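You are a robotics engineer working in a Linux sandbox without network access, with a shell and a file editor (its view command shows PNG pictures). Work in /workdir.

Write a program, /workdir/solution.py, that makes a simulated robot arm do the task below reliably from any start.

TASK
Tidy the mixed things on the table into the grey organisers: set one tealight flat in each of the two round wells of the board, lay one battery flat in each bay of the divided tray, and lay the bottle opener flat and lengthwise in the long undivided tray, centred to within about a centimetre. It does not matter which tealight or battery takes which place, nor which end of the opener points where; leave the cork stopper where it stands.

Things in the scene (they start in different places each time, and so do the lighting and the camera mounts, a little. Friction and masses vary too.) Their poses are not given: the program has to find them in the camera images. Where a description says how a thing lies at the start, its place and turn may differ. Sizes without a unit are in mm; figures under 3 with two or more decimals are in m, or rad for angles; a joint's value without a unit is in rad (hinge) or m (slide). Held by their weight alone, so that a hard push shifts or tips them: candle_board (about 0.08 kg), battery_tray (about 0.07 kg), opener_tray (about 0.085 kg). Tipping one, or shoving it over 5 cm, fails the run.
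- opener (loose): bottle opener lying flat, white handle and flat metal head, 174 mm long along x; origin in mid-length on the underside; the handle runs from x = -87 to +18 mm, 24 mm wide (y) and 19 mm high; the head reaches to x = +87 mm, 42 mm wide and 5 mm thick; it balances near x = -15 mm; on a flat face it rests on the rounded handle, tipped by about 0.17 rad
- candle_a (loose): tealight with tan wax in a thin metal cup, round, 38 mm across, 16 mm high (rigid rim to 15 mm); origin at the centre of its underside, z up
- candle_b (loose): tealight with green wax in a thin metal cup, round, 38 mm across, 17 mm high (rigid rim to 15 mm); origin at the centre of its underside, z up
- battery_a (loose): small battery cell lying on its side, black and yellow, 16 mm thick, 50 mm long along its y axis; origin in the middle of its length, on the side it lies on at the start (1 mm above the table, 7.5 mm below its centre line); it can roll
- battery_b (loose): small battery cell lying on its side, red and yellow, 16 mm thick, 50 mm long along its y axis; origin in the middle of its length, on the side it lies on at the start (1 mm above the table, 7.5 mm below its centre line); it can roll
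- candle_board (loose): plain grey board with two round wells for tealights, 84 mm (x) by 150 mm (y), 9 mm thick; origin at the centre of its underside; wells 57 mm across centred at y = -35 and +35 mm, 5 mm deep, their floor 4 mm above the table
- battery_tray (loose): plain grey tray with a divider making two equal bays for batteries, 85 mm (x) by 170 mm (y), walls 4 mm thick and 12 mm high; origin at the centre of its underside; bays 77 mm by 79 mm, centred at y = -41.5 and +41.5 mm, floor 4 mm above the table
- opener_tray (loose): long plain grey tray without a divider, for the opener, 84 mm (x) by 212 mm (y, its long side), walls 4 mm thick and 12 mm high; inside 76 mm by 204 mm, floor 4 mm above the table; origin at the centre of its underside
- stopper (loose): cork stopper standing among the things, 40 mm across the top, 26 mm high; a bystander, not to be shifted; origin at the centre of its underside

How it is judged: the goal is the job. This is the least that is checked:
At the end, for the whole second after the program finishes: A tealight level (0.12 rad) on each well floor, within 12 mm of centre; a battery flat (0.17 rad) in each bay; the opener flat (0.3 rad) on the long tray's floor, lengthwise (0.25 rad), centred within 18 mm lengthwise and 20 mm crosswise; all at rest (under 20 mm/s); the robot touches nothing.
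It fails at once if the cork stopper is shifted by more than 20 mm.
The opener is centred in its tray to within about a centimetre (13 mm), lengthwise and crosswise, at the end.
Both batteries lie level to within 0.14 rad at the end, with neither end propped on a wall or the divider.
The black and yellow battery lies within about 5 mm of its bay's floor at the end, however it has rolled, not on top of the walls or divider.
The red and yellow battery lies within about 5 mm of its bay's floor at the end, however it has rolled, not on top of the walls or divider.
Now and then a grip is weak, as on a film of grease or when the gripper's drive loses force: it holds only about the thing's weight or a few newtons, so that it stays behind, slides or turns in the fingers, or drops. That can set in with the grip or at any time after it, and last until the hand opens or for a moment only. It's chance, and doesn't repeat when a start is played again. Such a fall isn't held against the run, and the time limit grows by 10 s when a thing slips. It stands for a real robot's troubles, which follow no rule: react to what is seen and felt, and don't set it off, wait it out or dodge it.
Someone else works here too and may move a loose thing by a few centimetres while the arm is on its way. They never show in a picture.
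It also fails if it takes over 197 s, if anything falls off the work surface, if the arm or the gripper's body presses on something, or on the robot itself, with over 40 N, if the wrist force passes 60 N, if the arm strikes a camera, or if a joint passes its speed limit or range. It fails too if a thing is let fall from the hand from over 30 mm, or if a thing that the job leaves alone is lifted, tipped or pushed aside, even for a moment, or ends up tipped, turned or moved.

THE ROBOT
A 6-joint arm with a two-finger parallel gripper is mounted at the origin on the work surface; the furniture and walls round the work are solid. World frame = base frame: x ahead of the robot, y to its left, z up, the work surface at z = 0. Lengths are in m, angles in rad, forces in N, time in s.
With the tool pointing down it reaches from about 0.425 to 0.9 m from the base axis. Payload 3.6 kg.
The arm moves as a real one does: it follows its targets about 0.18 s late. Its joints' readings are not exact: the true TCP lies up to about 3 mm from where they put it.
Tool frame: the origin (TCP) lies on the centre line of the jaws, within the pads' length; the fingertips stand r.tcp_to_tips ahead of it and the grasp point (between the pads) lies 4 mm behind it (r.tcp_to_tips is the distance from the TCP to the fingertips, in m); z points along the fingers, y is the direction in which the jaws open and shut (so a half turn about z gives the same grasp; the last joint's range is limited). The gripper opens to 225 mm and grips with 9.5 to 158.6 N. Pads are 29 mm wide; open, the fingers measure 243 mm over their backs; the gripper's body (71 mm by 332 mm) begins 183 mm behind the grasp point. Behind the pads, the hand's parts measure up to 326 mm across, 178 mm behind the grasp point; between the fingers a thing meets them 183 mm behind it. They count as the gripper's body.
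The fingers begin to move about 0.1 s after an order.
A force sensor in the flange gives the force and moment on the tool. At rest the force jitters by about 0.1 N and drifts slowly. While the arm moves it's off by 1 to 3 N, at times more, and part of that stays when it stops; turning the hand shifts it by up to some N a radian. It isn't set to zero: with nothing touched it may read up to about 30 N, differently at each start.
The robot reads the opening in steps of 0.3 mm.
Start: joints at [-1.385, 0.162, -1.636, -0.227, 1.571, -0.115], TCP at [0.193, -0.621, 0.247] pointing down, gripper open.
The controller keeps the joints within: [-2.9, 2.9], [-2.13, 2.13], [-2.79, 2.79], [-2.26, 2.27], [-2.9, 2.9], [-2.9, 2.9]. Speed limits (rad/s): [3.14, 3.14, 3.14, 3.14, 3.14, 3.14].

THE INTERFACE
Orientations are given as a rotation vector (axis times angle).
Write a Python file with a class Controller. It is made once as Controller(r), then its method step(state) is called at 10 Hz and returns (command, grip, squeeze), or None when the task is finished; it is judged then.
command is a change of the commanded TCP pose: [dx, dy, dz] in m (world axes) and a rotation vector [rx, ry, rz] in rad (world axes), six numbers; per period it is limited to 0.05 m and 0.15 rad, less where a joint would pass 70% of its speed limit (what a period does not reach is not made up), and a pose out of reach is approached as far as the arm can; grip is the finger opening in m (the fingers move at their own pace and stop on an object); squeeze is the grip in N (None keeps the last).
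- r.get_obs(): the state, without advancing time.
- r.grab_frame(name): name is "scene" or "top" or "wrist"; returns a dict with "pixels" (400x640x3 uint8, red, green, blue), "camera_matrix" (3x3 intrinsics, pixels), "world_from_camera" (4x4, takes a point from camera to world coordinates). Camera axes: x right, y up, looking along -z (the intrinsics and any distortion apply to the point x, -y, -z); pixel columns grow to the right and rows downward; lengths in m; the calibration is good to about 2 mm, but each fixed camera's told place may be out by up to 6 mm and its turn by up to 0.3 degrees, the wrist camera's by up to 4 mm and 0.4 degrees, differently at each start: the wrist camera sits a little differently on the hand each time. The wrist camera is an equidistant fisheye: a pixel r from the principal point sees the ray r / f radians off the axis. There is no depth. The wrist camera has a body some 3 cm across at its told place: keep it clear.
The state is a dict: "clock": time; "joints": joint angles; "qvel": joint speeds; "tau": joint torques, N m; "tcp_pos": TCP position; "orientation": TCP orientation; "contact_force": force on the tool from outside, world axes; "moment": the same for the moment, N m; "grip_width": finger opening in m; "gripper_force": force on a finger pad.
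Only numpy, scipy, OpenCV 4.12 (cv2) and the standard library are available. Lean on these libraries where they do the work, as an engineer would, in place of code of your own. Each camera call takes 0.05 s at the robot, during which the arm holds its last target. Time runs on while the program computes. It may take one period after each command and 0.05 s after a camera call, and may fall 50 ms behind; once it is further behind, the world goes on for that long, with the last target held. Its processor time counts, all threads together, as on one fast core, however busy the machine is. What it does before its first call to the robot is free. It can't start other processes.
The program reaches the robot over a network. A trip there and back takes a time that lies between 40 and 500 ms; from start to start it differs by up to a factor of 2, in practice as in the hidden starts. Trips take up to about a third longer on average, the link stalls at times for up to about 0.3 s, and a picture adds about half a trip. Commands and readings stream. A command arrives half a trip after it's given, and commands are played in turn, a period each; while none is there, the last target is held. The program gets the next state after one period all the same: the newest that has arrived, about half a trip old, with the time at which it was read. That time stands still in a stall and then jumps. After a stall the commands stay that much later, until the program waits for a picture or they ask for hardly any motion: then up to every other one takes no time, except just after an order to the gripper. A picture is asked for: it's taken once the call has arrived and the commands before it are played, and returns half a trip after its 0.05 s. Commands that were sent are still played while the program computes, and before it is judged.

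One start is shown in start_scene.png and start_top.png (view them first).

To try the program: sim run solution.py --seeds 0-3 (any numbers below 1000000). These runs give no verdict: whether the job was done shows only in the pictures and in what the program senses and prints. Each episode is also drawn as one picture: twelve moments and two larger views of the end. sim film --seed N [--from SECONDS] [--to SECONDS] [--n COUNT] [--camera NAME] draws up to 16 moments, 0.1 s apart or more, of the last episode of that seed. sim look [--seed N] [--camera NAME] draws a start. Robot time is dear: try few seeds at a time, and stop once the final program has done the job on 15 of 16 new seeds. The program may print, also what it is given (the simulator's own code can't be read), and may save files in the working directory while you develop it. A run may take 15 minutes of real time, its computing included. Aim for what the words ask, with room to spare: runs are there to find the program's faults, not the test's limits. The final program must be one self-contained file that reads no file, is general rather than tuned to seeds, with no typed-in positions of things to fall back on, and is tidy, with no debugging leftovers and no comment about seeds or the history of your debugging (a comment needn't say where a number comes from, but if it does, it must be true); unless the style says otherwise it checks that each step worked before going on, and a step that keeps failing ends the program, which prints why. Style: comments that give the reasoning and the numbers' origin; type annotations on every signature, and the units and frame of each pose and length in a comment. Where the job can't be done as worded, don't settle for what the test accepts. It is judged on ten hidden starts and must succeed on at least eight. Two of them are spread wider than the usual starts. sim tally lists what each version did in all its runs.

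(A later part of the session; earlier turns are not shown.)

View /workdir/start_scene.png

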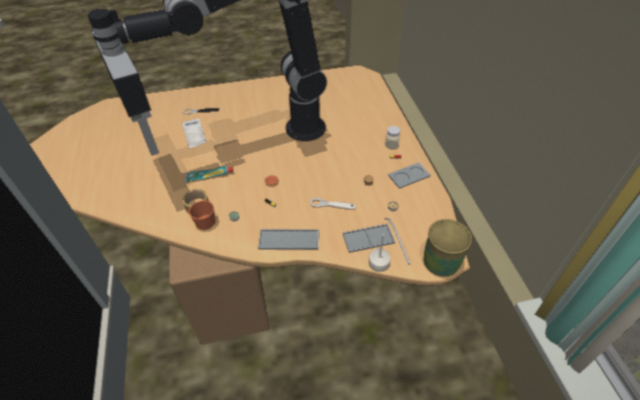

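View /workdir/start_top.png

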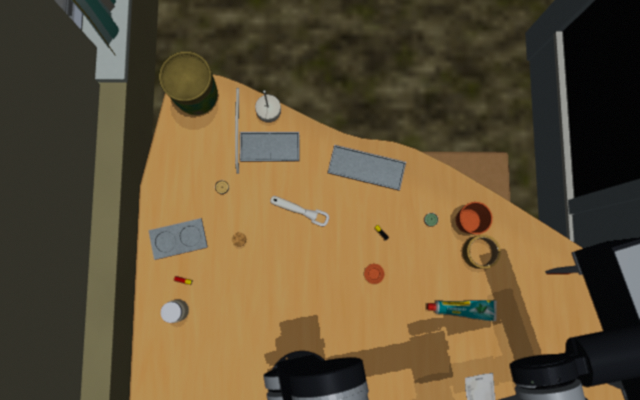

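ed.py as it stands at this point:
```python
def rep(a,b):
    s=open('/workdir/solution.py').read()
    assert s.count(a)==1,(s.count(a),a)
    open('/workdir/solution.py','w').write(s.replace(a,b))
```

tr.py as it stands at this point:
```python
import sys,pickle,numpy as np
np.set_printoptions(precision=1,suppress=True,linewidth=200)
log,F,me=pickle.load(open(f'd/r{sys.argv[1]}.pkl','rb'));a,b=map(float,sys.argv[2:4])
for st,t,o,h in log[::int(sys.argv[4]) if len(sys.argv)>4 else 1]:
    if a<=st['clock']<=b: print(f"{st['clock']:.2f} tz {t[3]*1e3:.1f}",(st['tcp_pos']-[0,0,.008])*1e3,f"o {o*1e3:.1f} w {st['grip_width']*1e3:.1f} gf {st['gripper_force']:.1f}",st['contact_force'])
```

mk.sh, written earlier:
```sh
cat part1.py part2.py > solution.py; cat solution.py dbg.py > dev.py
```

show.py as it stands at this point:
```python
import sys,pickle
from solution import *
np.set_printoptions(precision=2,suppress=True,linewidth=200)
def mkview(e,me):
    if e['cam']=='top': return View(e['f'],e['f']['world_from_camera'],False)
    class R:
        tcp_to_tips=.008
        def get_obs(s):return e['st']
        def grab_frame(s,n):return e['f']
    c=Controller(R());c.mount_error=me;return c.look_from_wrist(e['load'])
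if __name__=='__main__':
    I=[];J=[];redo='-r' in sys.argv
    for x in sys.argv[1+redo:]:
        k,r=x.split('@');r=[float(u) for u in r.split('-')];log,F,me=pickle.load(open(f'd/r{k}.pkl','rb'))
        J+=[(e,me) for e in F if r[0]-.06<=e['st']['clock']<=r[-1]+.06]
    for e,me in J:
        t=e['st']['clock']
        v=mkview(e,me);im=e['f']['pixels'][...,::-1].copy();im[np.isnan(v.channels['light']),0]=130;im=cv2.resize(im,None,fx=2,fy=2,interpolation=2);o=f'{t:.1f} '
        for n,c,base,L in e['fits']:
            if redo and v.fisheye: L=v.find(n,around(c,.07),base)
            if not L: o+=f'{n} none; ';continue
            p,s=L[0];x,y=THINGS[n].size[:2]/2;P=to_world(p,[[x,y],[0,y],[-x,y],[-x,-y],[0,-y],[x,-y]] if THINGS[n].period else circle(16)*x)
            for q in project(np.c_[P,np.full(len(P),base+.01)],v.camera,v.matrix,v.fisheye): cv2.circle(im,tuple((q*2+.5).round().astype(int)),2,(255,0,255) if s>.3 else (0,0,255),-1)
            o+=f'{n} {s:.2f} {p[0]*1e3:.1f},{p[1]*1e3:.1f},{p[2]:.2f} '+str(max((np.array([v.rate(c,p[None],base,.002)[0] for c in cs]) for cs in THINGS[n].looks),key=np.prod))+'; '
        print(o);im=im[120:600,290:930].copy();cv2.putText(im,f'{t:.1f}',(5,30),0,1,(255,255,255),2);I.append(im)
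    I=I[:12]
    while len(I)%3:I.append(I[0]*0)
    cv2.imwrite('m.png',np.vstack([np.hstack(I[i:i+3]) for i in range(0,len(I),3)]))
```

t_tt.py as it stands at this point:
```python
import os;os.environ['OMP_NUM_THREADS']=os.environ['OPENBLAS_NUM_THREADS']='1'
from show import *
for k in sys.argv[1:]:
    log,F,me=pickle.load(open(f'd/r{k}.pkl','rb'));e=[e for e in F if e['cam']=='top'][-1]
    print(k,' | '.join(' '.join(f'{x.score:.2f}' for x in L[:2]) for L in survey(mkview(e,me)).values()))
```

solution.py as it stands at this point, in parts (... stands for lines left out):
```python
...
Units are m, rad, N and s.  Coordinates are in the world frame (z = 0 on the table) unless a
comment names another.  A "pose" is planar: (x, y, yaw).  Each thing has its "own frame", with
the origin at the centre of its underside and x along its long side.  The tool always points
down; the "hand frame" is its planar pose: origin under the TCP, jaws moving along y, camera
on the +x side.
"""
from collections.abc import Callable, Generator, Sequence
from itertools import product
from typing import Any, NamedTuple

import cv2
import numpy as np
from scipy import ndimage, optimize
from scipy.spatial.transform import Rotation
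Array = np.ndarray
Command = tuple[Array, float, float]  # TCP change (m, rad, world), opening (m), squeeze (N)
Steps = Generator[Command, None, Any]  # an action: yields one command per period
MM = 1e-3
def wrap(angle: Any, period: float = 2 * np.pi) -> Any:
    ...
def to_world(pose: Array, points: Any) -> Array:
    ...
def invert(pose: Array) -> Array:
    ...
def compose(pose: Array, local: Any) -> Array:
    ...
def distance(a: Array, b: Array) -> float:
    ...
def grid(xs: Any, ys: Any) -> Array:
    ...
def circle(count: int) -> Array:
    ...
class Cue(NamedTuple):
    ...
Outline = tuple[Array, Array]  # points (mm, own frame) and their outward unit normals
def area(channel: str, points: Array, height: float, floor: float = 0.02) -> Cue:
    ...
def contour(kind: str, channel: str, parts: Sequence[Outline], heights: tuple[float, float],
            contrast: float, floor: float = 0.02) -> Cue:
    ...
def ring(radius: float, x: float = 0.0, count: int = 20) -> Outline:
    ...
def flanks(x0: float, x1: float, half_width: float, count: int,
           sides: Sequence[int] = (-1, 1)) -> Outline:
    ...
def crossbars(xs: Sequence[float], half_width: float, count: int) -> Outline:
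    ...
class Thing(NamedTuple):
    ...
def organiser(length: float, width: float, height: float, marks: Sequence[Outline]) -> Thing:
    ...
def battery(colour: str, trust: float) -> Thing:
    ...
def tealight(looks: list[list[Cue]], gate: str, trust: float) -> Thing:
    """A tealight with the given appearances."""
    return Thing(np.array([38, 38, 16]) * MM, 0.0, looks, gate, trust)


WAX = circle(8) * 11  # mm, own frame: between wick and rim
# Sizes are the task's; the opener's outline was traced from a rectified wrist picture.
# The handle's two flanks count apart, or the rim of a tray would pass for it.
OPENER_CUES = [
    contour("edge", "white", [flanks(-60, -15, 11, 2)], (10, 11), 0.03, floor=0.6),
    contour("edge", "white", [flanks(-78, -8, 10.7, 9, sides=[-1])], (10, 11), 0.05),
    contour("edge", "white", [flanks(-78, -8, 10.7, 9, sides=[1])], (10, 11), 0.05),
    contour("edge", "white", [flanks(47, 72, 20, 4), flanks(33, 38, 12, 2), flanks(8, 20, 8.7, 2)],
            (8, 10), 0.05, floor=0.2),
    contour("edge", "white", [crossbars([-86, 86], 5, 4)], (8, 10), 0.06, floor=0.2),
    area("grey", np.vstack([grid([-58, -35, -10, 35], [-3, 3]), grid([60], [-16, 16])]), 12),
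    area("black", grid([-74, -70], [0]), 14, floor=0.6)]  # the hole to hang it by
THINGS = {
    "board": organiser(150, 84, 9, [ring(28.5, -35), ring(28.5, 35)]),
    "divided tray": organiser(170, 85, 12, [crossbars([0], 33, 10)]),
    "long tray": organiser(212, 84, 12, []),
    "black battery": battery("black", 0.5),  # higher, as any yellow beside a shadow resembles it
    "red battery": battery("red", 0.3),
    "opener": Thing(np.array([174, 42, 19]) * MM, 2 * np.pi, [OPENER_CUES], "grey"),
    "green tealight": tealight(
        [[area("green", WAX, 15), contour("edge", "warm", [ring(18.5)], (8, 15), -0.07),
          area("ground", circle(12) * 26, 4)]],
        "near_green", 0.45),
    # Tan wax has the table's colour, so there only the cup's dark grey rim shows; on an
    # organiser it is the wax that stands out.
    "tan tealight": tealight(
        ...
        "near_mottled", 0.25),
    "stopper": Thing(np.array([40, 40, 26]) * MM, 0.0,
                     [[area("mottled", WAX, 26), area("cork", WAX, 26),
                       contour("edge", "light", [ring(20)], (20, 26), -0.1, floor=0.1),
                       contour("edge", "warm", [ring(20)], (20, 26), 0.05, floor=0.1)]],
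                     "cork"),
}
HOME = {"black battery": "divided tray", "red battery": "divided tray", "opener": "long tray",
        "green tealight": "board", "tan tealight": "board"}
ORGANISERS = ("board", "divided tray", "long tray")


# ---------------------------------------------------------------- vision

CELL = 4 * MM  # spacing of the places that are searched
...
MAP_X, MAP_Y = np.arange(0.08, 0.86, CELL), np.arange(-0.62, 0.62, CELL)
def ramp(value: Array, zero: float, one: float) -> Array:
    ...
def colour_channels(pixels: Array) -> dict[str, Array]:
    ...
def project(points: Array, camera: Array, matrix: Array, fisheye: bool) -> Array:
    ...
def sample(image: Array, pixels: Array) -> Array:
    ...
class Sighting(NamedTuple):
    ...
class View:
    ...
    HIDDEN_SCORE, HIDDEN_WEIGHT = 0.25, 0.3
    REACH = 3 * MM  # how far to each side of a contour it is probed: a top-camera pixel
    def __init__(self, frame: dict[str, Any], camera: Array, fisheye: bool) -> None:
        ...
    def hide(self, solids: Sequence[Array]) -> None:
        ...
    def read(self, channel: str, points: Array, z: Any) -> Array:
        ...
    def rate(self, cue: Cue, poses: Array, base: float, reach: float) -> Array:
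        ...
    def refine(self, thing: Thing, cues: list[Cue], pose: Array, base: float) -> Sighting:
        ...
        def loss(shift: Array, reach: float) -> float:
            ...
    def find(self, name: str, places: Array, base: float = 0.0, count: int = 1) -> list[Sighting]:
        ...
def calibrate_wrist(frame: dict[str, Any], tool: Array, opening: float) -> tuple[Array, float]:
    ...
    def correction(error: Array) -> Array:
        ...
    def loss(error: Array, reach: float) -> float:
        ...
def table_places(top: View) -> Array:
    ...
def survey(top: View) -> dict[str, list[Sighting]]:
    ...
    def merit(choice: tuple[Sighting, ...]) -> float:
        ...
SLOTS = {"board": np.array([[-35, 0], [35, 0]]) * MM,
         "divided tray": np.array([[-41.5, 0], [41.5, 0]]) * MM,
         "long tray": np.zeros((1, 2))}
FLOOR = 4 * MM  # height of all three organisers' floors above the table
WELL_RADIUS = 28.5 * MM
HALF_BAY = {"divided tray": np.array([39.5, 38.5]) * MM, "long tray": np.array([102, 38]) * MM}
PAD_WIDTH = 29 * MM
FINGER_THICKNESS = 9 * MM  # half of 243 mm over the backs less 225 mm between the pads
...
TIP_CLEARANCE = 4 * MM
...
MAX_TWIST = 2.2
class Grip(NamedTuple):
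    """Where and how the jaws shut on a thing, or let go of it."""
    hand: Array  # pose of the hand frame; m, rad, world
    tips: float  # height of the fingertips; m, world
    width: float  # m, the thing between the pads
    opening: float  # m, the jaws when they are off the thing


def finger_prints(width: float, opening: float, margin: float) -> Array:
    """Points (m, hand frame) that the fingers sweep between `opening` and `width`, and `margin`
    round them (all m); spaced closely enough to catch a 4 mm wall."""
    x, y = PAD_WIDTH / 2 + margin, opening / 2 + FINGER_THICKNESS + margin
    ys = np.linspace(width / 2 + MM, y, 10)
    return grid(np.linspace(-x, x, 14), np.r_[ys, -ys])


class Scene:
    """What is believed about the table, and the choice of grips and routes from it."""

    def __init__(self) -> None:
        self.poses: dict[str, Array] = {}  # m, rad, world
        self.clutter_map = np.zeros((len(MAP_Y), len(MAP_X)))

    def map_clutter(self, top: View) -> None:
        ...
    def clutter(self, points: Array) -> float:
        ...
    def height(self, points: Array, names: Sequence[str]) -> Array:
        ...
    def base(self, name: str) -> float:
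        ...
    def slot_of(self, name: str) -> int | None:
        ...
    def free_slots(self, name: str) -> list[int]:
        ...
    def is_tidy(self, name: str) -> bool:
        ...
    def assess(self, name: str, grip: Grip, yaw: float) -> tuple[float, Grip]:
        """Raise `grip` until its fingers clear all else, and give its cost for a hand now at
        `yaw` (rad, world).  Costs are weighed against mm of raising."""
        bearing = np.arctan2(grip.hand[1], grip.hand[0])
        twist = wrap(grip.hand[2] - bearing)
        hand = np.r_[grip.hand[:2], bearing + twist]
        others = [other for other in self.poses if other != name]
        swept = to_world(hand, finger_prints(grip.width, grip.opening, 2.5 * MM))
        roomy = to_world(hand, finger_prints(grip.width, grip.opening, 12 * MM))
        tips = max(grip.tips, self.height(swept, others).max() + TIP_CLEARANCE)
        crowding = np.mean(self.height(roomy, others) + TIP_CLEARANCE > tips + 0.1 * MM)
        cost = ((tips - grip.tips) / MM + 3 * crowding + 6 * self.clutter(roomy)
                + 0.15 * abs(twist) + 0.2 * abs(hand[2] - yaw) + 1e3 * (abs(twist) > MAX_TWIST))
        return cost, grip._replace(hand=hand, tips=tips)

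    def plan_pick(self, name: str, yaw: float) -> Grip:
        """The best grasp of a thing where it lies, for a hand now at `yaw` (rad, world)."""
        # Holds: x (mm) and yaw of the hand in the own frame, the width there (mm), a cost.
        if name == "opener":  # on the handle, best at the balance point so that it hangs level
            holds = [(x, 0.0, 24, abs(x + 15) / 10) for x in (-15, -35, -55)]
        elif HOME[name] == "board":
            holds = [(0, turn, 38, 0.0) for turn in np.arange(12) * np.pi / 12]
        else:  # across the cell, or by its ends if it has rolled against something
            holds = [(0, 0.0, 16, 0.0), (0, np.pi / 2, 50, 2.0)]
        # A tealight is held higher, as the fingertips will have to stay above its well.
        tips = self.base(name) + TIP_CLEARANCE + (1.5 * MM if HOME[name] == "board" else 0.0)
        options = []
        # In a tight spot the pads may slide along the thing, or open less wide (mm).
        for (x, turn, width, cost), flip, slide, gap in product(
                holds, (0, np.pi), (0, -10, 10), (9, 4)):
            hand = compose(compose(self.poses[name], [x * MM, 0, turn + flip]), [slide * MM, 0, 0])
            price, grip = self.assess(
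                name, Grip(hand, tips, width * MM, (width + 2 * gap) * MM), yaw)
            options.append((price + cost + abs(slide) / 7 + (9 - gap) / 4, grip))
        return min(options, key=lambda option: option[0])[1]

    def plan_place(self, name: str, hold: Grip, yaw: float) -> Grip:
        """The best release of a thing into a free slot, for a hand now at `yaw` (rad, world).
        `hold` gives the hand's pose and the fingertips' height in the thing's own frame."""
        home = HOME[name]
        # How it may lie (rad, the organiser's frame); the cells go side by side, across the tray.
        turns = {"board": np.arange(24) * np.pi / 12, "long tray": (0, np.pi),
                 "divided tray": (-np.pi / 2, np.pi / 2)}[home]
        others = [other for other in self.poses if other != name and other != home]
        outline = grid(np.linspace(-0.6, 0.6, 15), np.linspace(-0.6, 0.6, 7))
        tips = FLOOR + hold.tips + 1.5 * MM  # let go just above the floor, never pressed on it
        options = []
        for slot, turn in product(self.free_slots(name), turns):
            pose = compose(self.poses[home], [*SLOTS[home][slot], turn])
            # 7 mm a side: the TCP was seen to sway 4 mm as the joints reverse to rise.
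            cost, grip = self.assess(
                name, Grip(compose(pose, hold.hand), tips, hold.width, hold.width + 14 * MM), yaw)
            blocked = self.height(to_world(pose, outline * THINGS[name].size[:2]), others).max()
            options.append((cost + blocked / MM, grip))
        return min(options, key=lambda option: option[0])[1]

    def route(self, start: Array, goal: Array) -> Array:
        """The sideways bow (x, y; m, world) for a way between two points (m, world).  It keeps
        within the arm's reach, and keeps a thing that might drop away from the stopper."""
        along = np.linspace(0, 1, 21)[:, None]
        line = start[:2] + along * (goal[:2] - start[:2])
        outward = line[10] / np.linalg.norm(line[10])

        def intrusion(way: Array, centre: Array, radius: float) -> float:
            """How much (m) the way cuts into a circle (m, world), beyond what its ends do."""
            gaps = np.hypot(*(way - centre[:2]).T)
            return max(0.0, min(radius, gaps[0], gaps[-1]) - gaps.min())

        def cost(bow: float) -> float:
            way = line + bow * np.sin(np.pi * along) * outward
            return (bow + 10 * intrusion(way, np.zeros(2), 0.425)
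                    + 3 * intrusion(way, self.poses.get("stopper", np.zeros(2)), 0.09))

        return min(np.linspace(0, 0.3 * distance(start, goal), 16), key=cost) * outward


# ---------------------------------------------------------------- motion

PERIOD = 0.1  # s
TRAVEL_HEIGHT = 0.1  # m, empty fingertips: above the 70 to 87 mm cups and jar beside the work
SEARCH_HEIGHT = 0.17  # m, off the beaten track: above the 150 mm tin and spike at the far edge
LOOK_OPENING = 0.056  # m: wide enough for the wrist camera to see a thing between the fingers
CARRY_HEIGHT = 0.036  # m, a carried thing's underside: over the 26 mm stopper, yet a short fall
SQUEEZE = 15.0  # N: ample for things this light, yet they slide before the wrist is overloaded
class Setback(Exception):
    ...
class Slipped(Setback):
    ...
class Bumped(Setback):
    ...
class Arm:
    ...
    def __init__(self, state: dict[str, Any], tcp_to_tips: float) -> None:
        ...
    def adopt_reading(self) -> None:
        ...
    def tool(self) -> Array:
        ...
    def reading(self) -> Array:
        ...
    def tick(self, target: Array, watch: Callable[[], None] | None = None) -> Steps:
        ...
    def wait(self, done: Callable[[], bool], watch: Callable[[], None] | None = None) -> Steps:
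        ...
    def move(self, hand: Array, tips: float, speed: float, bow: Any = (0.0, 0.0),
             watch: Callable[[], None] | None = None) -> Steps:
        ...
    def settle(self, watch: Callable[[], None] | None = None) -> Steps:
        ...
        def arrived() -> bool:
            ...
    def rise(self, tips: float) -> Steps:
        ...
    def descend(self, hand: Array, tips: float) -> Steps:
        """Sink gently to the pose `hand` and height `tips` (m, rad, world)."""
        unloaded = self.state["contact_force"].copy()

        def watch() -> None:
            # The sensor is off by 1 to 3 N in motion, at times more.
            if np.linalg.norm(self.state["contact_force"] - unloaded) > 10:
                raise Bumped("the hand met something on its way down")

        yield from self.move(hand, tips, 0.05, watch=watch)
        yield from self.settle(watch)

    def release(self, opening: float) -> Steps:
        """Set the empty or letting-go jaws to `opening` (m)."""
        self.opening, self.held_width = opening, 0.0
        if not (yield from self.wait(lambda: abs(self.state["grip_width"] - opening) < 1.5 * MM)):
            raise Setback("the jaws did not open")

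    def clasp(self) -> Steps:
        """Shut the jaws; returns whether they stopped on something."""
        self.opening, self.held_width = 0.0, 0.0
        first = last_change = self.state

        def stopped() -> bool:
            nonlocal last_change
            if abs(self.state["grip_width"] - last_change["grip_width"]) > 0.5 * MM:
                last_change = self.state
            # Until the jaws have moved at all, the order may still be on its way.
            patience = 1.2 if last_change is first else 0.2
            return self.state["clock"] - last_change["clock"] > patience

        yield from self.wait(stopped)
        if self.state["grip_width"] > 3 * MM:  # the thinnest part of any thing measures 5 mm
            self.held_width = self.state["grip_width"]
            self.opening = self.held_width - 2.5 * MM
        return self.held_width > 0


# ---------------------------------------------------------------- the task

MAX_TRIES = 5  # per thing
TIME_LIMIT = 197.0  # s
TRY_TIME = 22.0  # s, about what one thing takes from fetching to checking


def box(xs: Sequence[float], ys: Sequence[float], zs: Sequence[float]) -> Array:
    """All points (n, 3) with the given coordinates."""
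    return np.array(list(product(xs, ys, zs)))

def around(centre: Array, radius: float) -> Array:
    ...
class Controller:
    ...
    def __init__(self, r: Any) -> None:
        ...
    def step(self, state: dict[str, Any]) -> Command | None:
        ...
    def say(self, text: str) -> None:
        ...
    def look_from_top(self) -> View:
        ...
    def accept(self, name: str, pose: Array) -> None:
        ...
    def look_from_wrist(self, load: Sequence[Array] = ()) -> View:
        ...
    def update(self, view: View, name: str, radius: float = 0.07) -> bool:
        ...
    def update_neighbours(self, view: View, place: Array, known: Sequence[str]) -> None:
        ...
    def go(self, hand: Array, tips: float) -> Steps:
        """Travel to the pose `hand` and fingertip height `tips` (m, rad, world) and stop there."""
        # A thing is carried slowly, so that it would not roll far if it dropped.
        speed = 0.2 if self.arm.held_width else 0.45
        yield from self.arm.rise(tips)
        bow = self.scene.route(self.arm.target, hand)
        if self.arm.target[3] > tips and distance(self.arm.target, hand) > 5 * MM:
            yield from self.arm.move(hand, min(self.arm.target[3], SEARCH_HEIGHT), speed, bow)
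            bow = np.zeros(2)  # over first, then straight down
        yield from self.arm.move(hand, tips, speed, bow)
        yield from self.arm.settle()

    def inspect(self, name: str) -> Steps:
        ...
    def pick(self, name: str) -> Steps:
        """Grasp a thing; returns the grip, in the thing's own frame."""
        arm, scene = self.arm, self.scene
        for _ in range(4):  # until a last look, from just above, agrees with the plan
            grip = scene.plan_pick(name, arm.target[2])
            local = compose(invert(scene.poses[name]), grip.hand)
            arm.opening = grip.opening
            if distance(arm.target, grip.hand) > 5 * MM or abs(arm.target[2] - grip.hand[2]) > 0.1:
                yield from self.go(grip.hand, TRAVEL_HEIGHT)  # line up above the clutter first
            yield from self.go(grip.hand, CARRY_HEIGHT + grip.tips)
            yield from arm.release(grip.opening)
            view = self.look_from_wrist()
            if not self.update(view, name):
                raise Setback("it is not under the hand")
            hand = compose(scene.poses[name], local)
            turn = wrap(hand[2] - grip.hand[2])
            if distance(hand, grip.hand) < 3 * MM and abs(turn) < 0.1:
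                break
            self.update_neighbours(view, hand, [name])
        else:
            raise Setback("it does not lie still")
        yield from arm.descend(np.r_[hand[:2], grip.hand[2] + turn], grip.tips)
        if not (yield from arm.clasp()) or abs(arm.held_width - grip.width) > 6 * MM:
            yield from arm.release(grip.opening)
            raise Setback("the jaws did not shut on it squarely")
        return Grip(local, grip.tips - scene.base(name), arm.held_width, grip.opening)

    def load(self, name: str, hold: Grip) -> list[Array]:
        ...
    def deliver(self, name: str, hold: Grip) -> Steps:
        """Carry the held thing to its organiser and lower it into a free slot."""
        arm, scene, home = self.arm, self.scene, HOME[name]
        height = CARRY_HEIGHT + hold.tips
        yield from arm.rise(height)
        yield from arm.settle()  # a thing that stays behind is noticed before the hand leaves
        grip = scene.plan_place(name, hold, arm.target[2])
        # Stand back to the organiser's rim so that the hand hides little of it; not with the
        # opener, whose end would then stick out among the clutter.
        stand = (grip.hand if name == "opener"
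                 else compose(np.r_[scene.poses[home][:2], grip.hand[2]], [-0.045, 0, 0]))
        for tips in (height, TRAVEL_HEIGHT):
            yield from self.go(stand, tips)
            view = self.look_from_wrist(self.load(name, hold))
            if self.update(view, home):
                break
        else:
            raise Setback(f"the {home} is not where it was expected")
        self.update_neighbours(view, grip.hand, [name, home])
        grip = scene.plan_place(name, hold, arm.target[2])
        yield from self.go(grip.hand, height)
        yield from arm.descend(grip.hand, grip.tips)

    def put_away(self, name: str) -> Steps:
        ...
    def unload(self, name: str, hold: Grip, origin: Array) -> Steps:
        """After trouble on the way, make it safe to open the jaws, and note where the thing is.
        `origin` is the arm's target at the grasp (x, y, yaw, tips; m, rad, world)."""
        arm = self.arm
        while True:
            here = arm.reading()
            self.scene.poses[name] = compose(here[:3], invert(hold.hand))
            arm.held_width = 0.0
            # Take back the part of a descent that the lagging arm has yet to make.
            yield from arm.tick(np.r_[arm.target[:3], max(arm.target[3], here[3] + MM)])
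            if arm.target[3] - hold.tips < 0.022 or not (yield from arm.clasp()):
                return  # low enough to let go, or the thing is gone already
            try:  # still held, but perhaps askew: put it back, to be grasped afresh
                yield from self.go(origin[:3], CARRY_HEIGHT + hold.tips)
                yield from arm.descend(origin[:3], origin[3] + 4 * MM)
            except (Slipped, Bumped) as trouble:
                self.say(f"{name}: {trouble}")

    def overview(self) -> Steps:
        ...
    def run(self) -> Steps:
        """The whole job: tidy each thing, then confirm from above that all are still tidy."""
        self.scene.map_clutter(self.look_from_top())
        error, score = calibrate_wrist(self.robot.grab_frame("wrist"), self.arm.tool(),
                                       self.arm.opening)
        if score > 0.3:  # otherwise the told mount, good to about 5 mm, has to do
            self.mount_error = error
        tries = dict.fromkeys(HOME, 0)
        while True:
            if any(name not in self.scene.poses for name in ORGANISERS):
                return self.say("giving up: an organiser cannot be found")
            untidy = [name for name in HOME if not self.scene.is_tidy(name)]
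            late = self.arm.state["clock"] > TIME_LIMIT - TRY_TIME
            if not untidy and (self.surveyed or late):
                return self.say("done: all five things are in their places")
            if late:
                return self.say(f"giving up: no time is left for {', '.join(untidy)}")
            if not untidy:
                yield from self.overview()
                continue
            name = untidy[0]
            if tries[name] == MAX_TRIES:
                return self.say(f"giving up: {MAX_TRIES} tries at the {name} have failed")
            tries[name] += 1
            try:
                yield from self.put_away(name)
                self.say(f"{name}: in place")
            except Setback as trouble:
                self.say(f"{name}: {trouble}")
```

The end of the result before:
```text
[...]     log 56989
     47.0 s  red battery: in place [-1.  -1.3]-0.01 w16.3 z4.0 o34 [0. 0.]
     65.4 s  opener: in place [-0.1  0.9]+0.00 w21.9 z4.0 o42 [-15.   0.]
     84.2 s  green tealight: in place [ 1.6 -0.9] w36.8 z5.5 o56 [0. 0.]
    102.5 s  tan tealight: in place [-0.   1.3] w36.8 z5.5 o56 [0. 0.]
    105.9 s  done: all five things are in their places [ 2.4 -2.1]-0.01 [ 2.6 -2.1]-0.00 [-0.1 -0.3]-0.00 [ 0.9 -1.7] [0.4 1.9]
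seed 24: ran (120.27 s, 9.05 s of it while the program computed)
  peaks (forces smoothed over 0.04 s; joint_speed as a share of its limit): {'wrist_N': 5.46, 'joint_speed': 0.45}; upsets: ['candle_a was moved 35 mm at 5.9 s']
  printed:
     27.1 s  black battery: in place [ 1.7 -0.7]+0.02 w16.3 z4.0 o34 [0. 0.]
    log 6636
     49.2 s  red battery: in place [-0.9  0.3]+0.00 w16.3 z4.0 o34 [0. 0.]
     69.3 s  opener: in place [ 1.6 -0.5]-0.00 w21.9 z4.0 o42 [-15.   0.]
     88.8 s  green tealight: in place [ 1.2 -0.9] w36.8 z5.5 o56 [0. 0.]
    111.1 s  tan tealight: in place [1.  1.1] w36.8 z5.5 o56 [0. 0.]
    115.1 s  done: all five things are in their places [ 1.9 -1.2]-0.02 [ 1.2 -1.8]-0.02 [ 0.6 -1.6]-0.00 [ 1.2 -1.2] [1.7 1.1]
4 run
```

```bash
cd /workdir; cat > gf.py <<'E'
import pickle,glob
for f in glob.glob('d/r*.pkl'):
    log=pickle.load(open(f,'rb'))[0];L=[(round(s['clock'],1),round(s['gripper_force'],1)) for s,t,o,h in log if h and s['gripper_force']<13]
    if L: print(f,len(L),L[:3],L[-2:])
E
python3 gf.py
cat > inj.py <<'E'
CARRY_HEIGHT=0.026
_D=Controller
class Controller(_D):
    def deliver(s,name,hold):
        if not hasattr(s,'todo'):
            s.rng=np.random.default_rng(int(abs(s.arm.target[0])*1e7)); s.todo=[s.rng.choice(['black battery','red battery']),'opener',s.rng.choice(['green tealight','tan tealight'])]
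        if name in s.todo:
            s.todo.remove(name); s.trig=(s.scene.poses[HOME[name]].copy(),s.rng.uniform(.05,.11))
        yield from super().deliver(name,hold)
    trig=None; n=0
    def step(s,st):
        c=super().step(st)
        if c and s.trig and s.arm.held_width and st['tcp_pos'][2]>.035 and distance(s.arm.target,s.trig[0])<s.trig[1]: s.trig=None; s.n=2
        if c and s.n: s.n-=1; return c[0],s.arm.held_width+.005,c[2]
        return c
E
python3 -c "
from ed import rep
rep('(x, 0.0, 24,','(x, 0.0, 22,')"
sh mk.sh; cat dev.py inj.py > devi.py; sim run devi.py --seeds 6-8 | grep -v drawn
```

```text
d/r21671.pkl 82 [(34.8, 0.0), (102.5, 3.0), (102.5, 3.0)] [(111.0, 3.0), (111.1, 3.0)]
d/r85804.pkl 76 [(34.5, 0.6), (34.6, 0.6), (34.7, 0.6)] [(93.2, 12.9), (93.3, 12.9)]
d/r85526.pkl 3 [(53.1, 4.4), (53.2, 4.4), (53.2, 4.4)] [(53.2, 4.4), (53.2, 4.4)]
seed 6: ran (114.89 s, 6.47 s of it while the program computed)
  peaks (forces smoothed over 0.04 s; joint_speed as a share of its limit): {'wrist_N': 35.95, 'joint_speed': 0.42}
  printed:
     26.4 s  black battery: in place [ 1.7 -1.5]+0.01 w16.3 z4.0 o34 [-0.  0.]
    log 63326
     38.3 s  red battery: it slipped in the fingers w16.3 z4.0 o34 [0. 0.]
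     43.0 s  red battery: it is not in its place yet
     52.5 s  red battery: the jaws did not shut on it squarely
     62.3 s  red battery: the jaws did not shut on it squarely
     75.7 s  black battery: the jaws did not shut on it squarely
     85.4 s  black battery: the jaws did not shut on it squarely
     94.5 s  black battery: it slipped in the fingers w47.1 z12.0 o58 [ 0. 10.]
     99.7 s  black battery: it is not in its place yet
    107.5 s  black battery: it slipped in the fingers w47.1 z12.0 o68 [-0. 10.]
    108.2 s  black battery: it slipped in the fingers
    113.2 s  black battery: it is not in its place yet
    113.2 s  giving up: 5 tries at the black battery have failed
seed 7: ran (180.27 s, 14.21 s of it while the program computed)
  peaks (forces smoothed over 0.04 s; joint_speed as a share of its limit): {'wrist_N': 3.32, 'joint_speed': 0.27}
  printed:
     23.7 s  black battery: in place [-1.4 -1.8]-0.00 w16.6 z4.0 o34 [-0.  0.]
    log 32633
     35.6 s  red battery: it slipped in the fingers w16.3 z4.0 o34 [ 0. -0.]
     39.5 s  red battery: it is not in its place yet
     46.8 s  red battery: it slipped in the fingers w16.3 z4.0 o34 [0. 0.]
     50.9 s  red battery: it is not in its place yet
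     65.4 s  red battery: in place [ 2.1 -1.3]+0.00 w16.3 z4.0 o34 [-0.  0.]
     75.9 s  opener: it slipped in the fingers w21.6 z4.0 o40 [-15.  -0.]
     79.9 s  opener: it is not in its place yet
     88.4 s  opener: it slipped in the fingers w21.3 z16.0 o40 [-15.   0.]
     92.3 s  opener: it is not in its place yet
    110.1 s  opener: it is not in its place yet w21.3 z16.0 o40 [-15.   0.]
    126.4 s  opener: in place [1.  0.7]+0.00 w21.6 z4.0 o40 [-15.  -0.]
    144.5 s  green tealight: in place [-0.5  0.8] w36.8 z5.5 o56 [0. 0.]
    157.0 s  tan tealight: it slipped in the fingers w36.8 z5.5 o56 [0. 0.]
    161.5 s  tan tealight: it is not in its place yet
    178.7 s  tan tealight: in place [0.3 0.4] w37.1 z5.5 o56 [0. 0.]
    178.7 s  done: all five things are in their places [ 0.3 -1.2]-0.01 [ 2.1 -1.3]+0.00 [1.  0.7]+0.00 [-0.6  1. ] [0.3 0.4]
seed 8: ran (86.2 s, 5.94 s of it while the program computed)
  peaks (forces smoothed over 0.04 s; joint_speed as a share of its limit): {'wrist_N': 3.62, 'joint_speed': 0.48}; upsets: ['candle_a was moved 16 mm at 21.7 s']
  printed:
     29.9 s  black battery: in place [-3.1 -1.5]-0.01 w16.3 z4.0 o34 [0. 0.]
    log 74242
     44.0 s  red battery: it slipped in the fingers w16.6 z4.0 o34 [0. 0.]
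     48.7 s  red battery: it is not in its place yet
     58.4 s  red battery: the jaws did not shut on it squarely
     67.0 s  red battery: the jaws did not shut on it squarely
     75.9 s  red battery: the jaws did not shut on it squarely
     84.5 s  red battery: the jaws did not shut on it squarely
     84.5 s  giving up: 5 tries at the red battery have failed
3 run
```

```bash
cd /workdir; sed -i 's/im=im\[120:600,290:930\].copy()/im=cv2.resize(im[230:530,410:810],(640,480),interpolation=2)/' show.py; python3 show.py 63326@43 63326@47-49 63326@57-59 63326@70-72 63326@89-91 32633@39.5 32633@79.9 32633@92.3 32633@110.1 74242@48.7 74242@53-55 | cut -c1-500; python3 tr.py 63326 50 52.5 2; python3 tr.py 74242 56 58.4 2
```

View /workdir/m.png

```text
48.3 red battery 0.79 441.8,314.2,3.53 [1.   0.99 0.82 0.99]; 
57.9 red battery 0.76 438.7,313.1,3.42 [1.   0.87 0.87 1.  ]; 
71.3 black battery 0.93 435.6,335.1,0.07 [1.   0.99 0.93 1.  ]; 
90.7 black battery 0.90 432.9,329.6,0.04 [1.  1.  0.9 1. ]; 
53.7 red battery 0.83 483.7,-203.6,5.79 [1.   0.96 0.87 1.  ]; 
50.16 tz 16.0 [441.8 313.9  20.9] o 68.0 w 67.9 gf 0.0 [-7.3 18.   2.1]
50.33 tz 16.0 [441.8 313.9  17.5] o 68.0 w 67.9 gf 0.0 [-7.2 18.1  2.2]
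50.56 tz 16.0 [441.9 313.9  16.6] o 0.0 w 67.9 gf 0.0 [-7.  17.9  2.6]
50.78 tz 16.0 [441.9 313.9  16.6] o 0.0 w 67.9 gf 0.0 [-7.  18.   2.5]
50.98 tz 16.0 [441.9 313.9  16.5] o 0.0 w 67.9 gf 0.0 [-7.  17.9  2.7]
51.13 tz 16.0 [441.9 313.9  16.5] o 0.0 w 61.5 gf 0.0 [-7.4 17.6  3.2]
51.37 tz 16.0 [443.3 314.6  17.5] o 0.0 w 41.6 gf 22.5 [-8.7 17.  31. ]
51.52 tz 16.0 [443.3 314.7  17.6] o 0.0 w 41.3 gf 22.6 [-8.9 16.9 31. ]
51.71 tz 16.0 [443.4 314.7  17.6] o 68.0 w 41.3 gf 22.6 [-9.2 16.8 30.9]
51.97 tz 16.0 [443.3 314.6  17.6] o 68.0 w 41.3 gf 22.6 [-9.  16.5 31.1]
52.08 tz 16.0 [443.3 314.7  17.6] o 68.0 w 41.3 gf 22.6 [-8.9 16.8 31.3]
52.38 tz 16.0 [443.1 314.5  17.4] o 68.0 w 64.8 gf 0.0 [-7.6 18.   2.4]
56.14 tz 16.0 [ 484.  -203.5   16.6] o 0.0 w 67.9 gf 0.0 [ 9.2  6.8 11.8]
56.34 tz 16.0 [ 484.  -203.5   16.6] o 0.0 w 62.6 gf 0.0 [ 9.6  6.5 11.3]
56.56 tz 16.0 [ 483.9 -203.5   16.6] o 0.0 w 34.3 gf 0.0 [ 9.5  6.5 11.3]
56.73 tz 16.0 [ 483.9 -203.5   16.6] o 0.0 w 10.8 gf 0.0 [ 9.5  6.7 11.3]
56.98 tz 16.0 [ 483.9 -203.5   16.6] o 0.0 w 0.6 gf 0.0 [ 9.4  7.  11.9]
57.12 tz 16.0 [ 483.9 -203.5   16.6] o 0.0 w 0.6 gf 0.0 [ 9.3  6.8 11.7]
57.36 tz 16.0 [ 483.9 -203.5   16.6] o 68.0 w 0.6 gf 0.0 [ 9.4  6.8 11.8]
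57.55 tz 16.0 [ 484.  -203.5   16.6] o 68.0 w 0.6 gf 0.0 [ 9.3  6.8 11.7]
57.77 tz 16.0 [ 483.8 -203.8   16.5] o 68.0 w 6.9 gf 0.0 [ 8.9  6.9 12.4]
57.97 tz 16.0 [ 483.8 -203.9   16.6] o 68.0 w 31.9 gf 0.0 [ 9.   6.8 12.1]
58.07 tz 16.0 [ 483.8 -203.9   16.6] o 68.0 w 45.2 gf 0.0 [ 9.1  7.  12.2]
58.35 tz 16.0 [ 483.8 -203.9   16.6] o 68.0 w 67.9 gf 0.0 [ 9.2  6.8 11.7]
```

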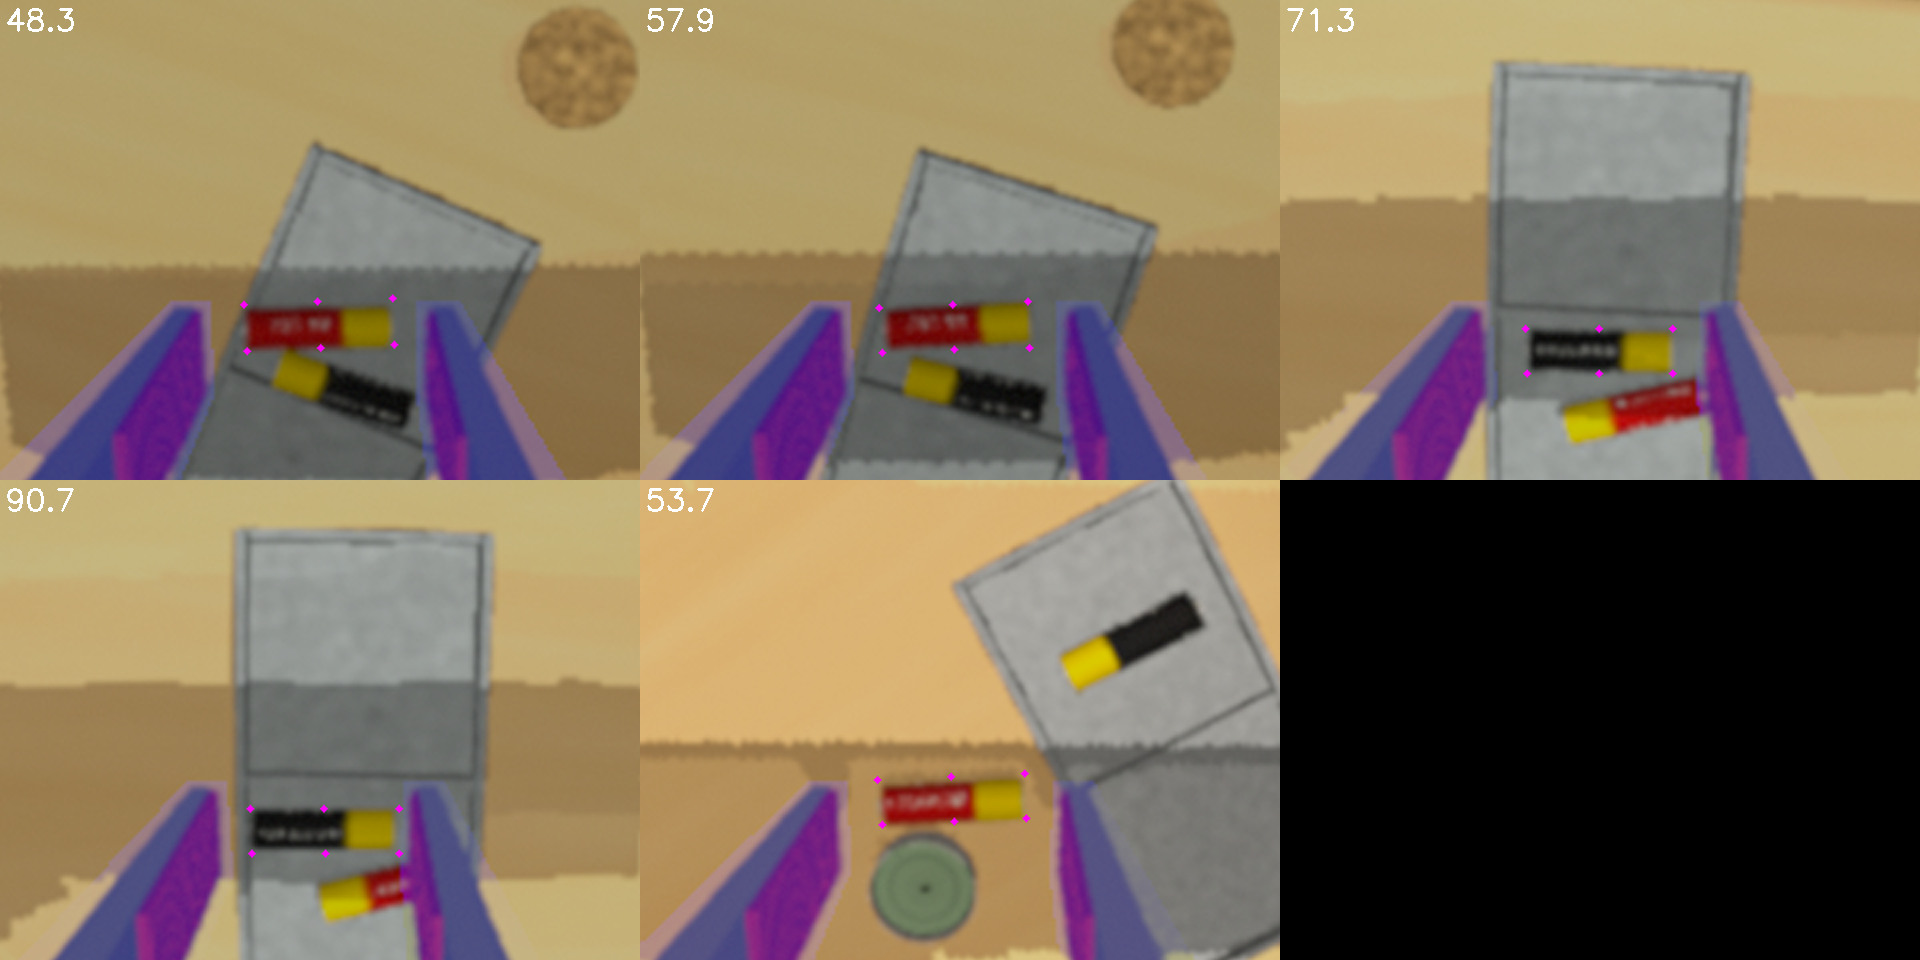

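```bash
cd /workdir; python3 - <<'E'
from ed import rep
def between(a,b):
    s=open('solution.py').read();i=s.index(a);return s[i:s.index(b,i)]
rep(between('def finger_prints','class Scene'),'''def finger_prints(inner: float, outer: float, margin: float) -> Array:
    """Points (m, hand frame) under both fingers as the jaws go from the opening `inner` to
    `outer`, and `margin` round them (all m); spaced closely enough to catch a 4 mm wall."""
    x = PAD_WIDTH / 2 + margin
    ys = np.linspace(inner / 2 - margin, outer / 2 + FINGER_THICKNESS + margin, 8)
    return grid(np.linspace(-x, x, 14), np.r_[ys, -ys])


''')
rep(between('        swept = to_world','        return cost, grip._replace'),'''        landing = to_world(hand, finger_prints(grip.opening, grip.opening, 2.5 * MM))
        swept = to_world(hand, finger_prints(grip.width + 3 * MM, grip.opening, 0.0))
        roomy = to_world(hand, finger_prints(grip.opening, grip.opening, 12 * MM))
        # The fingers may land on nothing.  As they shut they may brush a thing that is to be
        # tidied anyway, but not an organiser or the stopper.
        under = max(self.height(landing, others).max(),
                    self.height(swept, [*ORGANISERS, "stopper"]).max())
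        tips = max(grip.tips, under + TIP_CLEARANCE)
        crowding = sum(np.mean(self.height(points, others) + TIP_CLEARANCE > tips + 0.1 * MM)
                       for points in (swept, roomy))
        cost = ((tips - grip.tips) / MM + 3 * crowding + 6 * self.clutter(roomy)
                + 0.15 * abs(twist) + 0.2 * abs(hand[2] - yaw) + 1e3 * (abs(twist) > MAX_TWIST))
''')
rep(between('        # Holds: x (mm)','    def plan_place'),'''        # A tealight is held higher, as the fingertips will have to stay above its well.
        tips = self.base(name) + TIP_CLEARANCE + (1.5 * MM if HOME[name] == "board" else 0.0)
        least, best = np.inf, None
        for cost, hold in holds(name):
            if cost >= least:
                break
            hand = compose(self.poses[name], hold.hand)
            price, grip = self.assess(name, hold._replace(hand=hand, tips=tips), yaw)
            price += cost + 5 * sum(
                distance(hand, miss) < 6 * MM and abs(wrap(hand[2] - miss[2], np.pi)) < 0.2
                for miss in self.misses)
            if price < least:
                least, best = price, grip
        return best

    def is_hemmed_in(self, name: str) -> bool:
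        """Whether its neighbours keep the fingertips above a thing's middle."""
        return name in self.poses and (
            self.plan_pick(name, 0.0).tips > self.base(name) + THINGS[name].size[2] / 2)

''')
rep('''class Scene:''','''@cache
def holds(name: str) -> list[tuple[float, Grip]]:
    """The ways to grasp a thing (m, rad, own frame) with their costs, cheapest first.  All but
    the central, square ones with 9 mm to spare on each side are for tight spots."""
    # Per way: x, y (mm) and yaw of the hand, the width gripped and the width to clear (mm), cost.
    if name == "opener":  # by the handle (22 mm in the jaws), best where it balances
        ways = [(x, 0, 0, 22, 24, abs(x + 15) / 10) for x in range(-65, 0, 10)]
    elif HOME[name] == "board":
        ways = [(slide * np.cos(turn), slide * np.sin(turn), turn, 38, 38, abs(slide) / 7)
                for turn in np.arange(12) * np.pi / 12 for slide in (0, -10, 10)]
    else:  # across the cell, which squares itself up in the jaws; or else by its ends
        ways = [(x, 0, turn, 16, 28 if turn else 16, abs(x) / 8 + 4 * abs(turn))
                for x in range(-24, 25, 8) for turn in (0, -0.35, 0.35)]
        ways += [(0, y, np.pi / 2, 48, 50, 3 + abs(y) / 7) for y in range(-12, 13, 6)]
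    options = [(cost + (9 - gap) / 4,
                Grip(np.array([x * MM, y * MM, turn + flip]), 0.0, width * MM, (span + 2 * gap) * MM))
               for (x, y, turn, width, span, cost), flip, gap in product(ways, (0, np.pi), (9, 3))]
    return sorted(options, key=lambda option: option[0])


class Scene:''')
rep("from itertools","from functools import cache\nfrom itertools")
rep('''        self.clutter_map = np.zeros''','''        self.misses: list[Array] = []  # hand poses at which a grasp failed; m, rad, world
        self.clutter_map = np.zeros''')
rep(between('    def route(','        along = np.linspace(0, 1, 21)'),'''    def route(self, start: Array, goal: Array, load: str | None = None) -> Array:
        """The sideways bow (x, y; m, world) for a way between two points (m, world).  It stays
        within the arm's reach.  A carried thing, `load`, is low and might drop, so it is kept
        from the clutter, the stopper and, if that costs little, the other things."""
''')
rep(between('        outward = line[10]','        def intrusion'),'''        sideways = (goal - start[:len(goal)])[[1, 0]] * [1, -1]
        hazards = [(np.zeros(2), 0.425, 10.0)]  # centre and radius (m, world), weight
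        if load:
            hazards += [(pose, 0.09, 3.0) if name == "stopper" else (pose, 0.06, 1.5)
                        for name, pose in self.poses.items() if name not in (load, *ORGANISERS)]

''')
rep(between('        def cost(bow','# ---------------------------------------------------------------- motion'),'''        def cost(bow: Array) -> float:
            way = line + np.sin(np.pi * along) * bow
            return (float(np.linalg.norm(bow)) + (0.15 * self.clutter(way) if load else 0.0)
                    + sum(weight * intrusion(way, centre, radius)
                          for centre, radius, weight in hazards))

        return min((part * sideways for part in np.linspace(-0.3, 0.3, 31)), key=cost)


''')
rep("(goal - start[:len(goal)])[[1, 0]]","(goal[:2] - start[:2])[::-1]")
rep(between('    def go(','        if self.arm.target[3] > tips'),'''    def go(self, hand: Array, tips: float, load: str | None = None) -> Steps:
        """Travel to the pose `hand` and fingertip height `tips` (m, rad, world) and stop there;
        `load` names the thing in the hand."""
        # m/s: a thing goes slowly, lest it roll far if it drops; more so if the grip feels weak.
        speed = 0.45 if not load else 0.12 if self.arm.grip_is_weak() else 0.2
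        yield from self.arm.rise(tips)
        bow = self.scene.route(self.arm.target, hand, load)
''')
rep('''    def clasp(self)''','''    def grip_is_weak(self) -> bool:
        """Whether the pads feel less than half of the ordered squeeze."""
        return self.state["gripper_force"] < SQUEEZE / 2

    def clasp(self)''')
rep('''            self.opening = self.held_width - 2.5 * MM''','''            # This keeps the full squeeze, but the jaws do not snap shut over a thing they lose.
            self.opening = self.held_width - 2.5 * MM''')
rep('''        yield from self.move(hand, tips, 0.05, watch=watch)
        yield from self.settle(watch)
''','''        try:
            yield from self.move(hand, tips, 0.05, watch=watch)
            yield from self.settle(watch)
        except Setback:  # at once take back the part that the lagging arm has yet to make
            self.held_width = 0.0
            yield from self.tick(np.r_[self.target[:3], self.reading()[3] + 2 * MM])
            raise
''')
rep('''        if not (yield from arm.clasp()) or abs(arm.held_width - grip.width) > 6 * MM:
''','''        if (yield from arm.clasp()) and arm.grip_is_weak():  # take hold anew before lifting
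            yield from arm.release(grip.opening)
            yield from arm.clasp()
        if abs(arm.held_width - grip.width) > 5 * MM:
            scene.misses.append(hand)
''')
rep('''        stand = (grip.hand if name == "opener"
                 else compose(np.r_[scene.poses[home][:2], grip.hand[2]], [-0.045, 0, 0]))
''','''        middle = to_world(invert(grip.hand), scene.poses[home][:2])  # m, hand frame
        stand = compose(grip.hand, [0.0 if name == "opener" else middle[0] - 0.045, 0, 0])
''')
rep("self.go(stand, tips)","self.go(stand, tips, name)");rep("self.go(grip.hand, height)","self.go(grip.hand, height, name)")
rep(between('            here = arm.reading()','                yield from arm.descend(origin'),'''            here = arm.reading()
            self.scene.poses[name] = compose(here[:3], invert(hold.hand))
            if max(here[3], arm.target[3]) < 0.025 or not (yield from arm.clasp()):
                return  # low enough to let go, or the thing is gone already
            try:  # still held, but perhaps askew: put it back, to be grasped afresh
                yield from self.go(origin[:3], CARRY_HEIGHT + hold.tips, name)
''')
rep('''            name = untidy[0]
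''','''            # Batteries go first, to have time to stop rolling; but a thing that keeps failing, or
            # is hemmed in, waits for the others to be cleared away.
            untidy.sort(key=lambda name: tries[name] // 2)
            name = next((name for name in untidy if not self.scene.is_hemmed_in(name)), untidy[0])
''')
rep("TRY_TIME = 22.0  # s, about what one thing takes from fetching to checking","TRY_TIME = 17.0  # s, about the least that one thing takes from fetching to checking")
E
cat > t_p.py <<'E'
from show import *
import time
for k,T in((63326,46),(74242,52),(32633,82),(32633,42)):
    log,F,me=pickle.load(open(f'd/r{k}.pkl','rb'));S=Scene()
    for e in F:
        if e['st']['clock']<T:
            for n,c,b,L in e['fits']:
                if L and L[0][1]>THINGS[n].trust:S.poses[n]=L[0][0]
    for n in HOME:
        t=time.process_time();g=S.plan_pick(n,0);print(k,n,compose(invert(S.poses[n]),g.hand)*[1e3,1e3,1],g.tips,S.base(n),g.opening,f'{time.process_time()-t:.2f}s')
E
python3 t_p.py; sh mk.sh; cat dev.py inj.py > devi.py; sim run devi.py --seeds 6,8,9 | grep -v drawn
```

```text
63326 black battery [-24.     0.    -6.28] 0.016 0.004 0.034 0.34s
63326 red battery [ 0.    0.   -4.71] 0.016 0.004 0.068 0.33s
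63326 opener [-15.   0.  -0.] 0.004 0.0 0.042 0.01s
63326 green tealight [ 0.  0. -0.] 0.0055 0.0 0.056 0.08s
63326 tan tealight [ 0.  0. -0.] 0.0055 0.0 0.056 0.05s
74242 black battery [-0.    0.   -3.14] 0.008 0.004 0.034 0.01s
74242 red battery [-0.    0.   -4.71] 0.016 0.0 0.068 0.34s
74242 opener [-15.     0.    -3.14] 0.004 0.0 0.042 0.01s
74242 green tealight [0.   0.   0.52] 0.0055 0.0 0.056 0.08s
74242 tan tealight [0. 0. 0.] 0.0055 0.0 0.056 0.08s
32633 black battery [-0.  0.  0.] 0.008 0.004 0.034 0.01s
32633 red battery [ 0.    0.   -3.14] 0.008 0.004 0.034 0.01s
32633 opener [-15.     0.    -3.14] 0.016 0.0 0.042 0.14s
32633 green tealight [0. 0. 0.] 0.0055 0.0 0.056 0.06s
32633 tan tealight [ 0.  0. -0.] 0.0055 0.0 0.056 0.04s
32633 black battery [-0.  0.  0.] 0.008 0.004 0.034 0.01s
32633 red battery [ 0.    0.   -3.14] 0.004 0.0 0.034 0.01s
32633 opener [-15.     0.    -3.14] 0.004 0.0 0.042 0.01s
32633 green tealight [0. 0. 0.] 0.0055 0.0 0.056 0.07s
32633 tan tealight [ 0.  0. -0.] 0.0055 0.0 0.056 0.03s
seed 6: ran (182.81 s, 11.12 s of it while the program computed)
  peaks (forces smoothed over 0.04 s; joint_speed as a share of its limit): {'wrist_N': 5.59, 'joint_speed': 0.55}
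  printed:
     16.6 s  black battery: the jaws did not shut on it squarely
    log 63326
     27.4 s  black battery: it slipped in the fingers w16.3 z4.0 o34 [8. 0.]
     28.0 s  black battery: it slipped in the fingers
     32.7 s  black battery: it is not in its place yet
     52.7 s  red battery: in place [ 0.4 -1.2]+0.01 w16.3 z4.0 o34 [ 0. -0.]
     64.1 s  opener: it slipped in the fingers w21.9 z4.0 o42 [-15.  -0.]
     68.9 s  opener: it is not in its place yet
     86.9 s  opener: in place [-0.8 -0.5]-0.10 w22.2 z4.0 o42 [-15.   0.]
     98.5 s  green tealight: it slipped in the fingers w36.8 z5.5 o56 [0. 0.]
    103.7 s  green tealight: it is not in its place yet
    122.3 s  green tealight: in place [-3.4 -0.3] w36.8 z5.5 o56 [ 0. 10.]
    140.6 s  tan tealight: in place [-0.1  1.4] w36.8 z5.5 o56 [0. 0.]
    151.6 s  black battery: it slipped in the fingers w16.3 z4.0 o34 [-0.  0.]
    156.4 s  black battery: it is not in its place yet
    173.9 s  black battery: in place [ 1.5 -0.3]+0.01 w16.3 z4.0 o34 [-0.  0.]
    178.1 s  done: all five things are in their places [ 4.2 -0.9]-0.01 [ 0.4 -1.2]+0.00 [-2.5 -1.1]-0.11 [-4.5 -1.2] [-1.9  0.9]
seed 8: ran (185.24 s, 12.51 s of it while the program computed)
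  peaks (forces smoothed over 0.04 s; joint_speed as a share of its limit): {'wrist_N': 5.81, 'joint_speed': 0.41}; upsets: ['candle_a was moved 16 mm at 21.8 s']
  printed:
     22.1 s  black battery: it slipped in the fingers w16.3 z4.0 o34 [0. 0.]
    log 74242
     22.8 s  black battery: it slipped in the fingers
     27.5 s  black battery: it is not in its place yet
     45.8 s  black battery: in place [-2.7 -3.2]-0.01 w51.2 z8.0 o68 [-0.  0.]
     67.4 s  red battery: in place [-1.4 -0.8]+0.01 w16.3 z4.0 o34 [0. 0.]
     78.7 s  opener: it slipped in the fingers w21.6 z4.0 o42 [-15.  -0.]
     79.4 s  opener: it slipped in the fingers
     84.2 s  opener: it is not in its place yet
    105.0 s  green tealight: in place [0.1 0.5] w36.6 z5.5 o56 [0. 0.]
    122.6 s  tan tealight: it slipped in the fingers w36.8 z5.5 o56 [0. 0.]
    127.5 s  tan tealight: it is not in its place yet
    137.2 s  opener: the jaws did not shut on it squarely
    156.1 s  tan tealight: in place [-1.   1.3] w36.8 z9.0 o56 [0. 0.]
    165.3 s  opener: the jaws did not shut on it squarely
    174.4 s  opener: the jaws did not shut on it squarely
    183.6 s  opener: the jaws did not shut on it squarely
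    183.6 s  giving up: no time is left for opener
seed 9: ran (186.8 s, 15.95 s of it while the program computed)
  peaks (forces smoothed over 0.04 s; joint_speed as a share of its limit): {'wrist_N': 3.52, 'joint_speed': 0.42}; upsets: ['candle_a was moved 22 mm at 93.7 s']
  printed:
     27.5 s  black battery: in place [-0.8  1.3]+0.00 w16.3 z4.0 o34 [ 0. -0.]
    log 61539
     41.5 s  red battery: it slipped in the fingers w16.3 z4.0 o34 [0. 0.]
     46.2 s  red battery: it is not in its place yet
     58.0 s  opener: it slipped in the fingers w21.9 z4.0 o42 [-15.  -0.]
     58.6 s  opener: it slipped in the fingers
     63.3 s  opener: it is not to be seen after letting go
     82.8 s  red battery: in place [ 0.6 -1.4]-0.01 w16.3 z4.0 o34 [0. 0.]
     95.9 s  green tealight: it slipped in the fingers w36.8 z5.5 o56 [0. 0.]
    100.9 s  green tealight: it is not in its place yet
    121.4 s  tan tealight: in place [ 1.4 -0.6] w36.8 z5.5 o56 [0. 0.]
    137.8 s  green tealight: in place [-0.3  0.5] w36.8 z9.0 o56 [0. 0.]
    156.8 s  opener: it slipped in the fingers w21.9 z4.0 o30 [-15.  -0.]
    161.6 s  opener: it is not in its place yet
    178.6 s  opener: in place [ 2.6 -0.6]+0.01 w21.9 z4.0 o30 [-15.   0.]
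    182.3 s  done: all five things are in their places [-1.8 -1.3]-0.00 [-1.9 -3.8]-0.02 [ 2.5 -1.9]-0.02 [-0.9 -0.5] [ 1.2 -2.2]
3 run
```

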